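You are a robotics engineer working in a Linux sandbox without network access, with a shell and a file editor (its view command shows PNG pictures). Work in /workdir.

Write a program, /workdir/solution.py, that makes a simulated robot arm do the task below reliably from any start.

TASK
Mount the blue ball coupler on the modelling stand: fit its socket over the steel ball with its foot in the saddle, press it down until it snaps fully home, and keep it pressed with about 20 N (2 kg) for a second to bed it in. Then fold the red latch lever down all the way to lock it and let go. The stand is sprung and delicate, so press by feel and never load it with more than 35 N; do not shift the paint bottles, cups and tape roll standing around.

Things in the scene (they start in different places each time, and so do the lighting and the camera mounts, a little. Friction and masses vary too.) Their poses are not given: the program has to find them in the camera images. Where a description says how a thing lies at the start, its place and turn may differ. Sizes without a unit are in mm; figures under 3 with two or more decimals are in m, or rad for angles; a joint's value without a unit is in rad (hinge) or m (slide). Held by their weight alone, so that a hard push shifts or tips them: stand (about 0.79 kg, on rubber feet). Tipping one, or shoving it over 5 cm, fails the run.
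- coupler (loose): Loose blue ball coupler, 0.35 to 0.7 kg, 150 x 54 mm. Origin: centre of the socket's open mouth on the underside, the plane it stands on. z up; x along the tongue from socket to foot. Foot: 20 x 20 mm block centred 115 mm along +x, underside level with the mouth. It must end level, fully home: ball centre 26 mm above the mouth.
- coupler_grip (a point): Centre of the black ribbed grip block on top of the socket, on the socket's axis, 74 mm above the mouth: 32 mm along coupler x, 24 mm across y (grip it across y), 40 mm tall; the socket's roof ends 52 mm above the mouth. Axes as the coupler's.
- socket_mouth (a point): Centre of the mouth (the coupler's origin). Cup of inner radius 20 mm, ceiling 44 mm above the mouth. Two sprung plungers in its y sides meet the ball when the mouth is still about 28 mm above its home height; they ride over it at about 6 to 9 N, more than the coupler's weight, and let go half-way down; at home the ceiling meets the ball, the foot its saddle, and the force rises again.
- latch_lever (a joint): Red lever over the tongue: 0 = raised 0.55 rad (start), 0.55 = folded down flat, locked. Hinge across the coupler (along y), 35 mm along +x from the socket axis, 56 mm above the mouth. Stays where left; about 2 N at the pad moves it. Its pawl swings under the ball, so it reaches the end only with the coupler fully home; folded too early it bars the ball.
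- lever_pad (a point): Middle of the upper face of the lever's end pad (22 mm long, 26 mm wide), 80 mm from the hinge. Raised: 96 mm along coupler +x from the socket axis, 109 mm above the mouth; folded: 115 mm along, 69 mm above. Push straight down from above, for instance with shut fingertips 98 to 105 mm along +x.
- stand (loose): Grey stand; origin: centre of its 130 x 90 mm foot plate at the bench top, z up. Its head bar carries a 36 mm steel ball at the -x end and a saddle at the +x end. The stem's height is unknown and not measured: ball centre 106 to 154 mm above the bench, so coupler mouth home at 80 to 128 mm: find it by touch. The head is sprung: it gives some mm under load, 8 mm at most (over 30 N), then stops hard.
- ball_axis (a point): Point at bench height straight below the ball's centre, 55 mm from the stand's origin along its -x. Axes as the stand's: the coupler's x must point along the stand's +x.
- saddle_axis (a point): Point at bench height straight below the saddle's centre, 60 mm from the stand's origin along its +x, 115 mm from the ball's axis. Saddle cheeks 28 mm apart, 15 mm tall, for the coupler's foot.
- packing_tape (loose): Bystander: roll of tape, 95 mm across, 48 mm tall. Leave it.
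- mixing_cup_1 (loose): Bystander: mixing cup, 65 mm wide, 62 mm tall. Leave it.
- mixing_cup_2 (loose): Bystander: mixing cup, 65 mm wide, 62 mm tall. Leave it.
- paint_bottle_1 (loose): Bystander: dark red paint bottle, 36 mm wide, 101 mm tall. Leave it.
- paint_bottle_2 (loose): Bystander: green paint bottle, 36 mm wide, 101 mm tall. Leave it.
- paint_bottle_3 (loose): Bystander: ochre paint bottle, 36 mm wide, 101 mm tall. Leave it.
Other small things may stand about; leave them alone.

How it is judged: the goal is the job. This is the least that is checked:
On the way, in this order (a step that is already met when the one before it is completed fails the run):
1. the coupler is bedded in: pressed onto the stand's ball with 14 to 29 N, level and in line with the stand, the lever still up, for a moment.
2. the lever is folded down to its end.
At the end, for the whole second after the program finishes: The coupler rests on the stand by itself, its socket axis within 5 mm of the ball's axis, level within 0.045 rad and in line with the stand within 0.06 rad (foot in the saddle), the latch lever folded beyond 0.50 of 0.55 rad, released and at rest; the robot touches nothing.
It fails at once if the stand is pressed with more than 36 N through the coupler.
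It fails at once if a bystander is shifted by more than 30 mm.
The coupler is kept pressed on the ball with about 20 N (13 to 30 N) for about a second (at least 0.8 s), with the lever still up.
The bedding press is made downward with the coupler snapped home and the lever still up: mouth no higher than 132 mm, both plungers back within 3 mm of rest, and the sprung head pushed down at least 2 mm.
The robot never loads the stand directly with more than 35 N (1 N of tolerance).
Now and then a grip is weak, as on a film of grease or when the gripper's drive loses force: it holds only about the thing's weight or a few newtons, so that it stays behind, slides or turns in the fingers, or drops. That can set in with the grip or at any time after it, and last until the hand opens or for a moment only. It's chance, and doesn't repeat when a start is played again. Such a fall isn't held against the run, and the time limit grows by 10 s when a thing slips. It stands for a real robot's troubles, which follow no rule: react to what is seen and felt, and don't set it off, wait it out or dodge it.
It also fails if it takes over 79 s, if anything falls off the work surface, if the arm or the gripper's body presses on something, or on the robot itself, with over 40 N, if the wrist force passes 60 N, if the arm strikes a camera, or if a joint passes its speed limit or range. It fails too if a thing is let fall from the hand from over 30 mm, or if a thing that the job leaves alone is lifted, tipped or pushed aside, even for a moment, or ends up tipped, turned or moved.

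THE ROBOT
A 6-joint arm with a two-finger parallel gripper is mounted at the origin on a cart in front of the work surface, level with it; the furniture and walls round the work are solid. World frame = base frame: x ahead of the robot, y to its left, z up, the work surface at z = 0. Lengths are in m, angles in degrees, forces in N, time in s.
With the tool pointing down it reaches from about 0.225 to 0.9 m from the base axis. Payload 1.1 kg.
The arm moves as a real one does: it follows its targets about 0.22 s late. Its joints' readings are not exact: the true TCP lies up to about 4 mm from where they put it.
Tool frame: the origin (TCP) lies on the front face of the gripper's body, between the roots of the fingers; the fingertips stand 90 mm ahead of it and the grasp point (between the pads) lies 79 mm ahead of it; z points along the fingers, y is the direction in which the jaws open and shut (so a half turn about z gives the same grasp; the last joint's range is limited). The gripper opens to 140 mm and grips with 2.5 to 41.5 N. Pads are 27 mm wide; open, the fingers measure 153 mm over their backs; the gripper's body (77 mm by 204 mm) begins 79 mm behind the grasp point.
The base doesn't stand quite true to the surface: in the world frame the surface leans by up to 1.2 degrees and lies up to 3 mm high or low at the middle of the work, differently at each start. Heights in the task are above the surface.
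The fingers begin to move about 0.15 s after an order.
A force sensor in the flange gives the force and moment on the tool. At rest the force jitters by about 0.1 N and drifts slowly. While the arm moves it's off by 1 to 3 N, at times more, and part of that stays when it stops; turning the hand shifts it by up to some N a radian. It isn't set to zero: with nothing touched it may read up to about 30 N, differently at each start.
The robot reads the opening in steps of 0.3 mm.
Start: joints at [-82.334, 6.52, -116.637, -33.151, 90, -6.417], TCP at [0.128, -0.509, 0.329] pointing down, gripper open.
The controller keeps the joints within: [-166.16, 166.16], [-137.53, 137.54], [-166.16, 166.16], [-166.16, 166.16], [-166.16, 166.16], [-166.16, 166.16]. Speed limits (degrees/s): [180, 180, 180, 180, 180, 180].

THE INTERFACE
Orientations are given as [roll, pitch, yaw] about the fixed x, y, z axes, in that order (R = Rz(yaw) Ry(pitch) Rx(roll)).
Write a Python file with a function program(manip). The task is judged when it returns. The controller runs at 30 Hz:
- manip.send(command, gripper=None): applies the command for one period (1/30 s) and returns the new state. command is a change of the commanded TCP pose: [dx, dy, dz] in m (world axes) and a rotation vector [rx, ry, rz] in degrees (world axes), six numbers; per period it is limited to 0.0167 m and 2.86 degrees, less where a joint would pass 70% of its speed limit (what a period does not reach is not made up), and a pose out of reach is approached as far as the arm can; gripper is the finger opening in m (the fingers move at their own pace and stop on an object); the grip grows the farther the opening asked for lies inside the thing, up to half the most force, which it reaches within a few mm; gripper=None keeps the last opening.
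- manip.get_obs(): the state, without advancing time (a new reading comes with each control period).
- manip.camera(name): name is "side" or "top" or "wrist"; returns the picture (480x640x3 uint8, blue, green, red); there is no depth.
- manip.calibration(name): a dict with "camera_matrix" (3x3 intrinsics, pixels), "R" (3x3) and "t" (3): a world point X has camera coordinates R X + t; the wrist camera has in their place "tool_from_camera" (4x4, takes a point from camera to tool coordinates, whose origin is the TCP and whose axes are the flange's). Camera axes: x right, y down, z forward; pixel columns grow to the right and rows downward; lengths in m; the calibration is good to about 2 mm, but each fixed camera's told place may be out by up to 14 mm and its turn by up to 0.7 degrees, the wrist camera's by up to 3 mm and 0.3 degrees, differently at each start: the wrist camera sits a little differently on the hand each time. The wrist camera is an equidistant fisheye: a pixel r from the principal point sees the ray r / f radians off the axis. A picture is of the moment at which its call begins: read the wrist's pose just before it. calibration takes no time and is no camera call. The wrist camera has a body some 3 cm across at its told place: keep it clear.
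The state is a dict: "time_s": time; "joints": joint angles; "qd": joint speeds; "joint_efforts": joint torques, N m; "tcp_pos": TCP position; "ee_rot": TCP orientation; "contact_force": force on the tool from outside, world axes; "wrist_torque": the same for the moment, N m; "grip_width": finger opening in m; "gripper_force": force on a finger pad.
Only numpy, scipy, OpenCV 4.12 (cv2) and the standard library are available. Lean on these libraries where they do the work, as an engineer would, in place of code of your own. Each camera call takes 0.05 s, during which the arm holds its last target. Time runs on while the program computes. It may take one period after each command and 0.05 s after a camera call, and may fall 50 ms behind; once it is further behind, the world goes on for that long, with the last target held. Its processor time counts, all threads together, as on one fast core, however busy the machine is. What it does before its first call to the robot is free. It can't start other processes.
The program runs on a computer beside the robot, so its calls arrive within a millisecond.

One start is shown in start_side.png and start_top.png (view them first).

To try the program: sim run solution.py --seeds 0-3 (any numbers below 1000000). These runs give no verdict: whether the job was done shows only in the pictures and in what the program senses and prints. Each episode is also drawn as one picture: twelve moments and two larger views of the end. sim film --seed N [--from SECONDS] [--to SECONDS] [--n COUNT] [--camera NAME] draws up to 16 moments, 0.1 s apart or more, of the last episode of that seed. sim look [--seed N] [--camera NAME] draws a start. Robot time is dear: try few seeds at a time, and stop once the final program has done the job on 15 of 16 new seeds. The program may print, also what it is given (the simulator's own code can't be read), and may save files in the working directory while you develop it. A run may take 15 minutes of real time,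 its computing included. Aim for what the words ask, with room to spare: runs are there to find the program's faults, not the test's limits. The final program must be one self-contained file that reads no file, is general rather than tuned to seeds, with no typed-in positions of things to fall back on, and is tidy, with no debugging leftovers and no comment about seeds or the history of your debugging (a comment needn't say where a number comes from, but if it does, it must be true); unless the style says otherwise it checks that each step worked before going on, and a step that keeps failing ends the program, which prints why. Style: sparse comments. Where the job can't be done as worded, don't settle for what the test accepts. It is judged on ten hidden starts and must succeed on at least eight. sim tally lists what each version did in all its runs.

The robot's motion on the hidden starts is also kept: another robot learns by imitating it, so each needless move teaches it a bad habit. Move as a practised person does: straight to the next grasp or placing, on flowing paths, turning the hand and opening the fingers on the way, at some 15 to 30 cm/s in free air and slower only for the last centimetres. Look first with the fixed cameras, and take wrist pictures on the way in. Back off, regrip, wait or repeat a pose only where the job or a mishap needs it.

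View /workdir/start_side.png

View /workdir/start_top.png

```bash
cd /workdir; ls -la; sim --help; sim run --help; sim look --help; sim film --help; nproc; python3 -V
```

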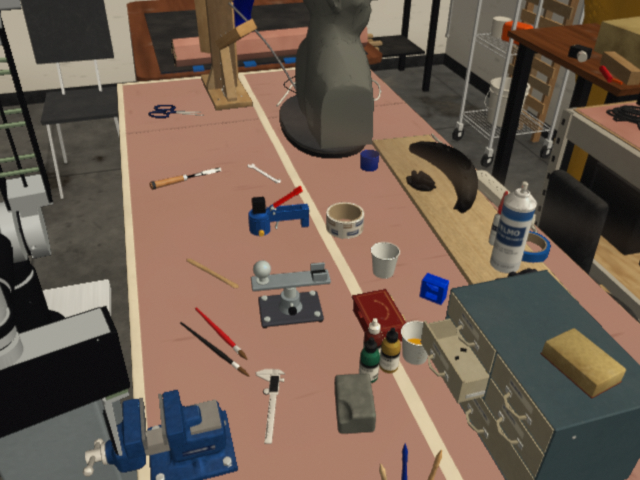

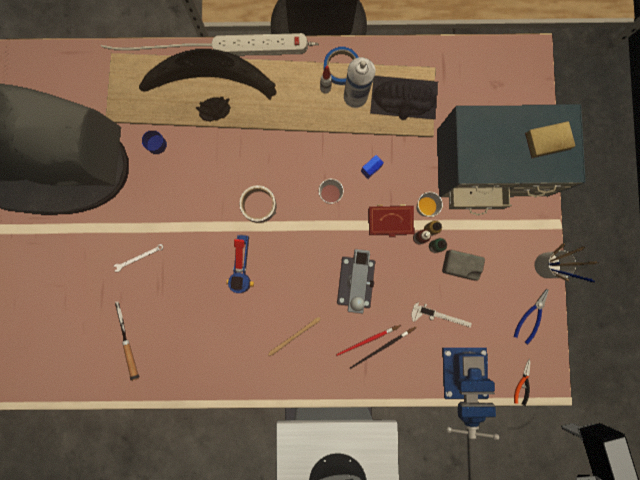

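```text
total 896
drwxr-xr-x  3 agent agent   4096 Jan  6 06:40 .
drwxr-xr-x 23 root  root    4096 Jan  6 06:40 ..
drwxr-xr-x  2 agent agent   4096 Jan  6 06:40 pics
-rw-r--r--  1 agent agent 413800 Jan  1  1970 start_side.png
-rw-r--r--  1 agent agent 486624 Jan  1  1970 start_top.png
usage: sim [-h] {run,look,film,tally} ...

positional arguments:
  {run,look,film,tally}

options:
  -h, --help            show this help message and exit
usage: sim run [-h] [--seeds SEEDS] [--film] program

positional arguments:
  program

options:
  -h, --help     show this help message and exit
  --seeds SEEDS
  --film
usage: sim look [-h] [--seed SEED] [--camera CAMERA]

options:
  -h, --help       show this help message and exit
  --seed SEED
  --camera CAMERA
usage: sim film [-h] [--seed SEED] [--from START] [--to STOP] [--n N]
                [--camera CAMERA]

options:
  -h, --help       show this help message and exit
  --seed SEED
  --from START
  --to STOP
  --n N
  --camera CAMERA
4
Python 3.13.15
```

```bash
cd /workdir; mkdir -p d; cat > probe.py <<'E'
import numpy as np, cv2, pickle, time
def program(m):
    o=m.get_obs(); print(o)
    d={'obs':o}
    for n in ('side','top','wrist'):
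        d[n]=m.camera(n); d[n+'_cal']=m.calibration(n); print(n,d[n+'_cal'])
    pickle.dump(d,open('/workdir/d/start_%d.pkl'%int(time.time()*1000),'wb'))
E
sim run probe.py --seeds 0-1; ls d pics; for s in 2 3; do sim look --seed $s --camera top; done
```

```text
seed 0: ran (1.45 s)
  peaks (forces smoothed over 0.04 s; joint_speed as a share of its limit): {'wrist_N': 0.02, 'joint_speed': 0.0}
  printed:
    {'time_s': 0.0, 'joints': array([ -82.33394043,    6.52112744, -116.6387944 ,  -33.10295266,
             90.0002756 ,   -6.41729539]), 'qd': array([ 0.07940345, -0.04569287, -0.14599815, -0.05900593, -0.1023545 ,
           -0.014318  ]), 'joint_efforts': array([-4.15967992e-02, -1.44965005e+01,  1.12034303e+01, -2.15742425e+00,
           -3.00400626e-03,  2.82608333e-03]), 'tcp_pos': array([ 0.12773247, -0.50907502,  0.32860588]), 'ee_rot': array([-1.79993359e+02,  5.65814226e-02, -7.59166419e+01]), 'contact_force': array([  3.5837953 ,   6.53204663, -10.91846772]), 'wrist_torque': array([ 0.22424299, -0.01727212,  0.06381342]), 'gripper_force': 0.0, 'grip_width': 0.139608}
    side {'camera_matrix': array([[583.44341567,   0.        , 318.72488844],
           [  0.        , 583.44341567, 237.1142513 ],
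           [  0.        ,   0.        ,   1.        ]]), 'R': array([[ 0.94817355, -0.31632715, -0.03006741],
           [-0.2048803 , -0.53629033, -0.81878981],
           [ 0.24288058,  0.78251506, -0.57330551]]), 't': array([-0.5394192 ,  0.2320605 ,  1.16424628])}
    top {'camera_matrix': array([[527.28184205,   0.        , 309.35245571],
           [  0.        , 527.28184205, 238.98247382],
           [  0.        ,   0.        ,   1.        ]]), 'R': array([[-0.0030042 , -0.99994333, -0.01021345],
           [-0.99834769,  0.00358519, -0.05735016],
           [ 0.05738353,  0.01002428, -0.99830188]]), 't': array([0.09495253, 0.62392976, 1.37485898])}
    wrist {'camera_matrix': array([[371.64829954,   0.        , 315.34508484],
           [  0.        , 371.64829954, 239.29426494],
           [  0.        ,   0.        ,   1.        ]]), 'tool_from_camera': array([[-7.37888001e-04, -9.71299957e-01, -2.37856783e-01,
             6.95742990e-02],
           [ 9.99999433e-01, -8.99362432e-04,  5.70356278e-04,
            -2.46909540e-03],
           [-7.67906483e-04, -2.37856228e-01,  9.71300070e-01,
            -8.23132665e-02],
           [ 0.00000000e+00,  0.00000000e+00,  0.00000000e+00,
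             1.00000000e+00]])}
seed 1: ran (1.45 s)
  peaks (forces smoothed over 0.04 s; joint_speed as a share of its limit): {'wrist_N': 0.02, 'joint_speed': 0.0}
  printed:
    {'time_s': 0.0, 'joints': array([ -82.33472248,    6.52129124, -116.71045227,  -33.10337104,
             89.99961428,   -6.41709143]), 'qd': array([-0.04039615,  0.0283343 , -0.0657542 , -0.00866598,  0.18001326,
            0.10465774]), 'joint_efforts': array([ 2.19276281e-01, -1.46582333e+01,  1.02240554e+01, -2.14486195e+00,
            2.09178489e-02,  6.83717407e-03]), 'tcp_pos': array([ 0.12766549, -0.50864305,  0.32801552]), 'ee_rot': array([-1.79986036e+02,  1.27611274e-01, -7.59176151e+01]), 'contact_force': array([ 0.87437382, -6.48101945, -2.82232311]), 'wrist_torque': array([ 0.01788983, -0.00356597,  0.02192642]), 'gripper_force': 0.0, 'grip_width': 0.139608}
    side {'camera_matrix': array([[583.44341567,   0.        , 318.72488844],
           [  0.        , 583.44341567, 237.1142513 ],
           [  0.        ,   0.        ,   1.        ]]), 'R': array([[ 0.95265013, -0.30286629, -0.02701365],
           [-0.20684358, -0.58036244, -0.78765168],
           [ 0.22287544,  0.75594408, -0.6155283 ]]), 't': array([-0.5554156 ,  0.20990216,  1.18563577])}
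    top {'camera_matrix': array([[527.28184205,   0.        , 309.35245571],
           [  0.        , 527.28184205, 238.98247382],
           [  0.        ,   0.        ,   1.        ]]), 'R': array([[-0.01899746, -0.99981736,  0.00208227],
           [-0.99966954,  0.0189585 , -0.01736064],
           [ 0.017318  , -0.00241139, -0.99984712]]), 't': array([0.09612743, 0.57918344, 1.38685482])}
    wrist {'camera_matrix': array([[371.64829954,   0.        , 315.34508484],
           [  0.        , 371.64829954, 239.29426494],
           [  0.        ,   0.        ,   1.        ]]), 'tool_from_camera': array([[-7.37888001e-04, -9.71299957e-01, -2.37856783e-01,
             6.95743243e-02],
           [ 9.99999433e-01, -8.99362432e-04,  5.70356278e-04,
            -2.46967670e-03],
           [-7.67906483e-04, -2.37856228e-01,  9.71300070e-01,
            -8.23165419e-02],
           [ 0.00000000e+00,  0.00000000e+00,  0.00000000e+00,
             1.00000000e+00]])}
2 run
d:
start_1799217672580.pkl
start_1799217672625.pkl

pics:
picture: /workdir/pics/look_1.png
picture: /workdir/pics/look_2.png
```

```bash
cd /workdir; for s in 4 5 6 7; do sim look --seed $s --camera top; done; for s in 2 3 4 5 6 7; do sim look --seed $s --camera side; done; python3 -c "
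import cv2,numpy as np
I=[cv2.imread('pics/look_%d.png'%i) for i in range(1,13)]
print(I[0].shape)
cv2.imwrite('d/tops.png',np.vstack([np.hstack(I[0:3]),np.hstack(I[3:6])]))
cv2.imwrite('d/sides.png',np.vstack([np.hstack(I[6:9]),np.hstack(I[9:12])]))
"
```

View /workdir/d/tops.png

View /workdir/d/sides.png

```text
picture: /workdir/pics/look_3.png
picture: /workdir/pics/look_4.png
picture: /workdir/pics/look_5.png
picture: /workdir/pics/look_6.png
picture: /workdir/pics/look_7.png
picture: /workdir/pics/look_8.png
picture: /workdir/pics/look_9.png
picture: /workdir/pics/look_10.png
picture: /workdir/pics/look_11.png
picture: /workdir/pics/look_12.png
(480, 640, 3)
```

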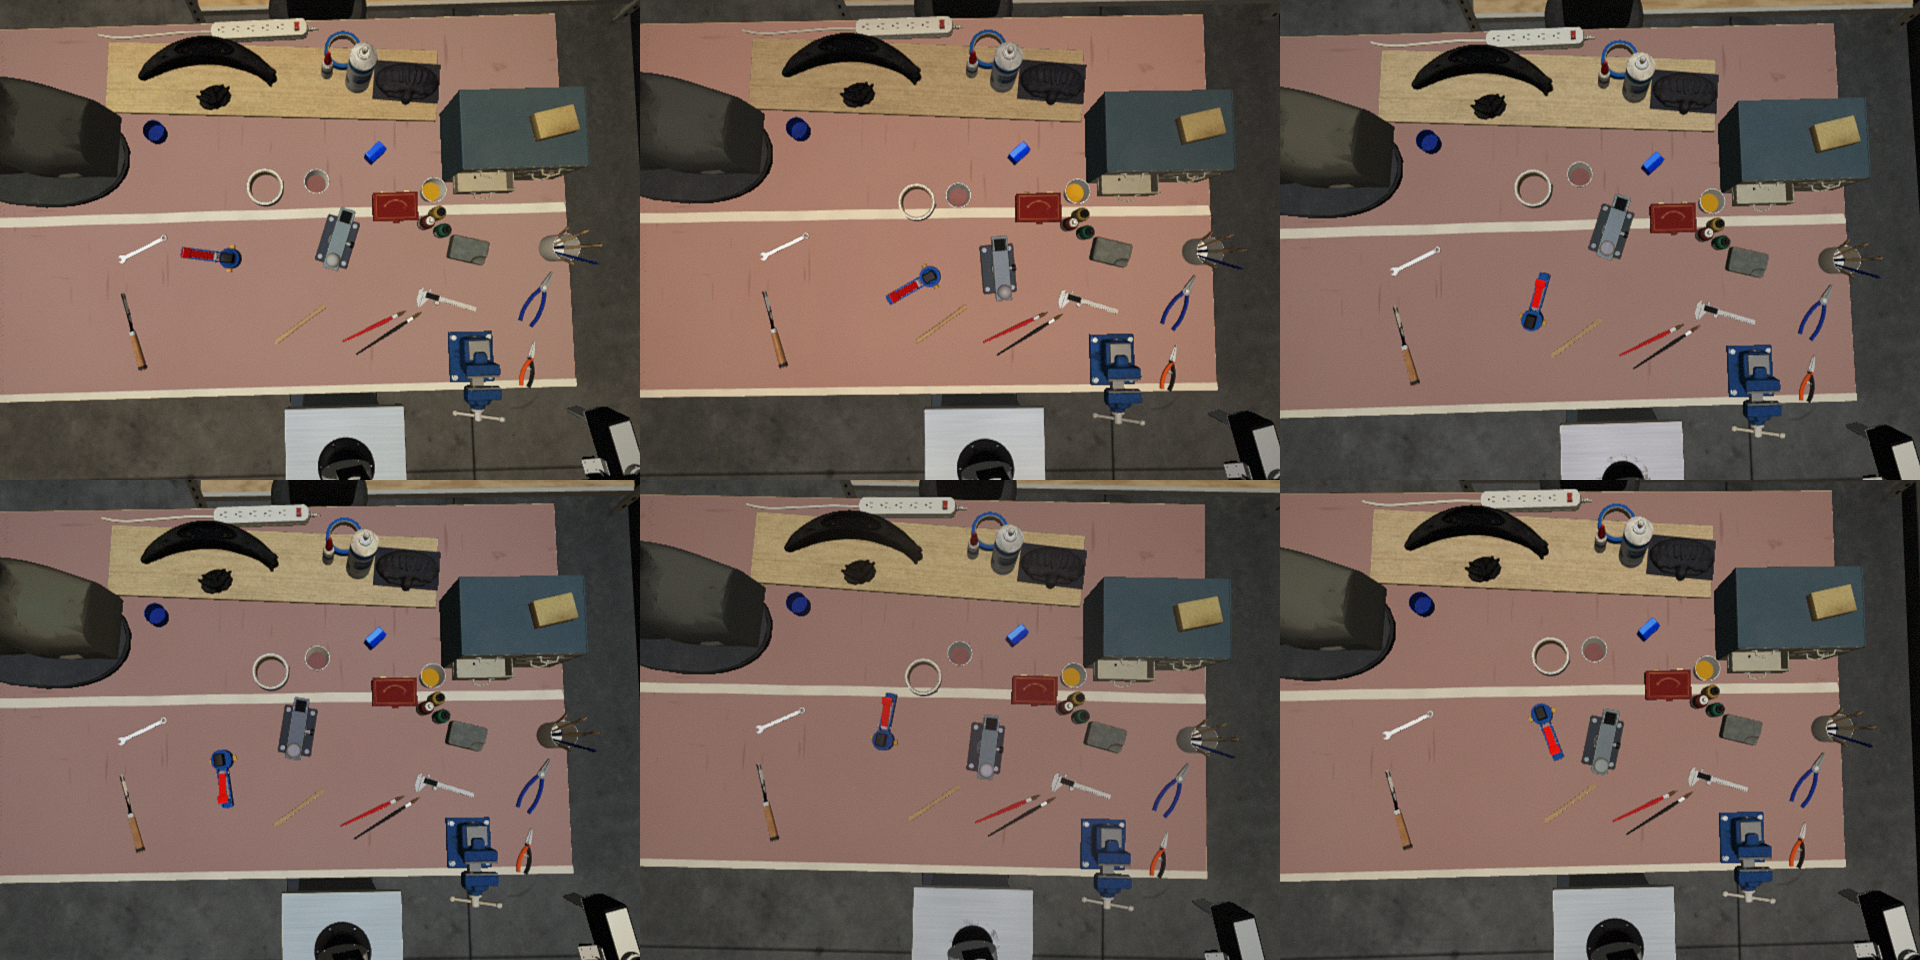

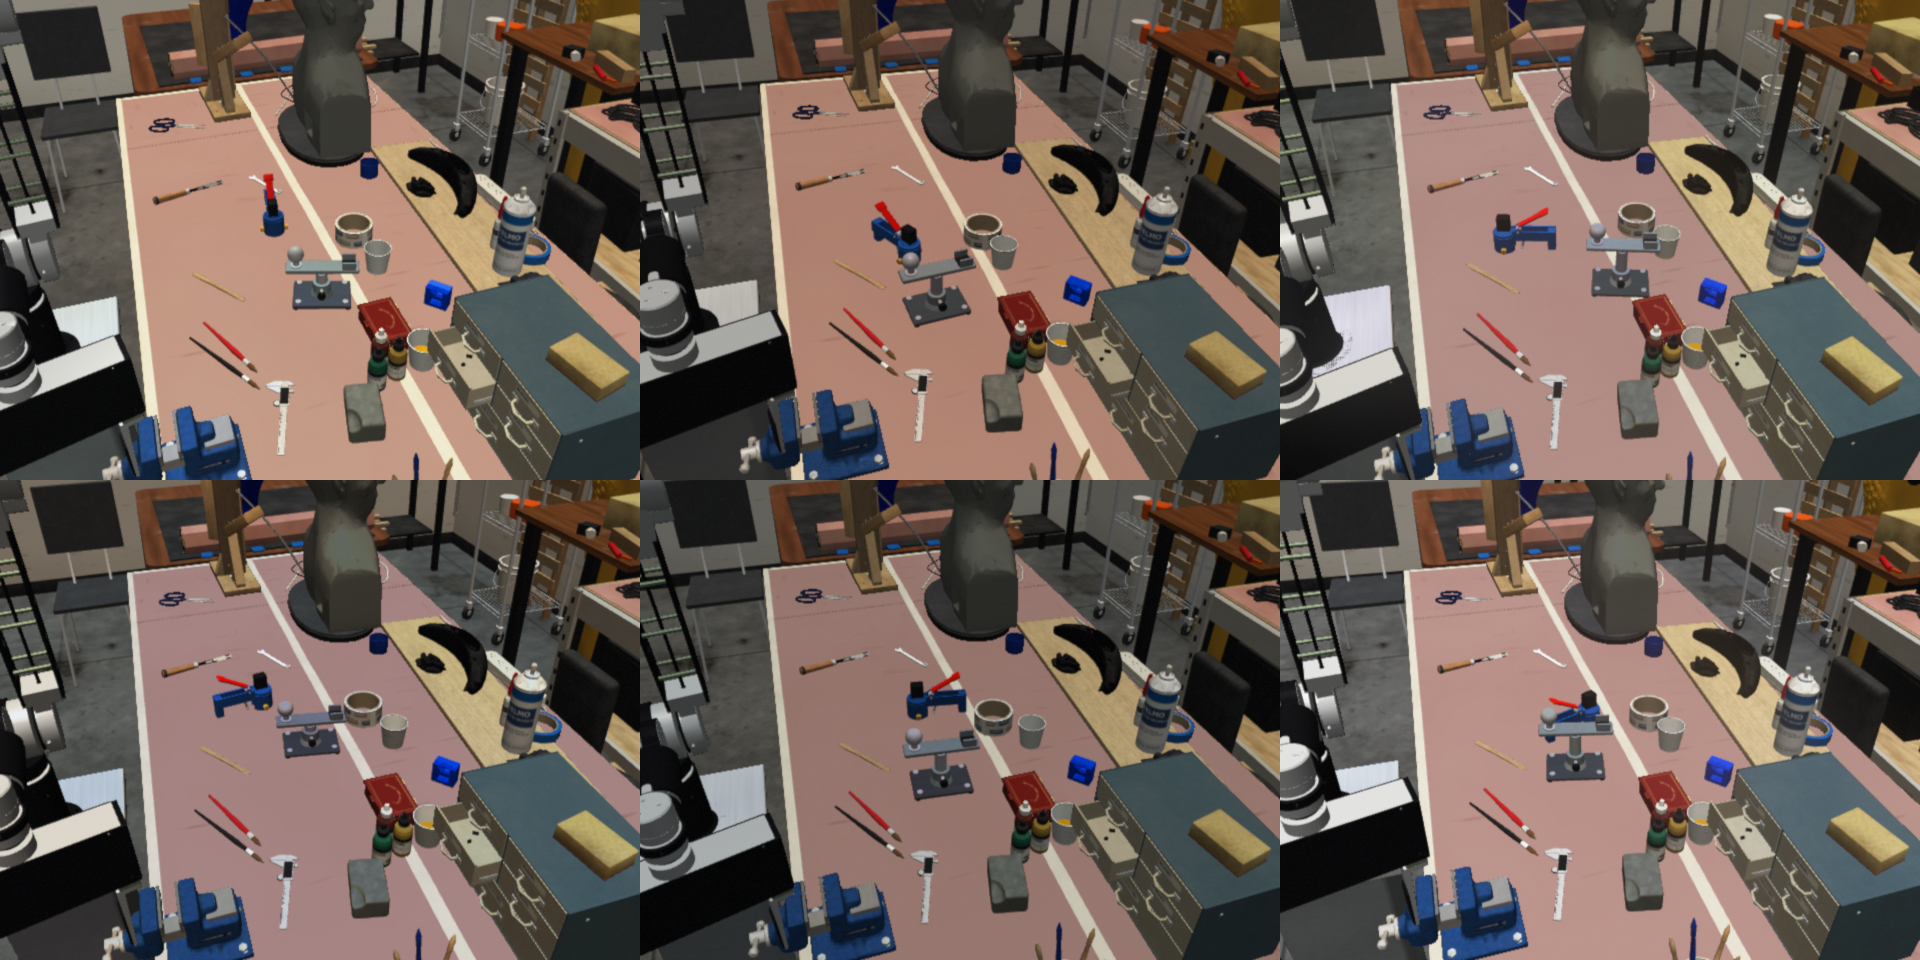

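```bash
cd /workdir; python3 -c "
import cv2,numpy as np,pickle,glob
D=[pickle.load(open(f,'rb')) for f in sorted(glob.glob('d/start*'))]
z=lambda im,x,y,w,h,s:cv2.resize(im[y:y+h,x:x+w],None,fx=s,fy=s,interpolation=cv2.INTER_CUBIC)
d=D[0]
a=np.hstack([z(d['top'],190,180,213,160,4),z(d['side'],200,170,213,160,4)])
b=np.hstack([cv2.resize(d['wrist'],(852,640)),z(D[1]['side'],200,170,213,160,4)])
cv2.imwrite('d/v.png',np.vstack([a,b]))
"
```

View /workdir/d/v.png

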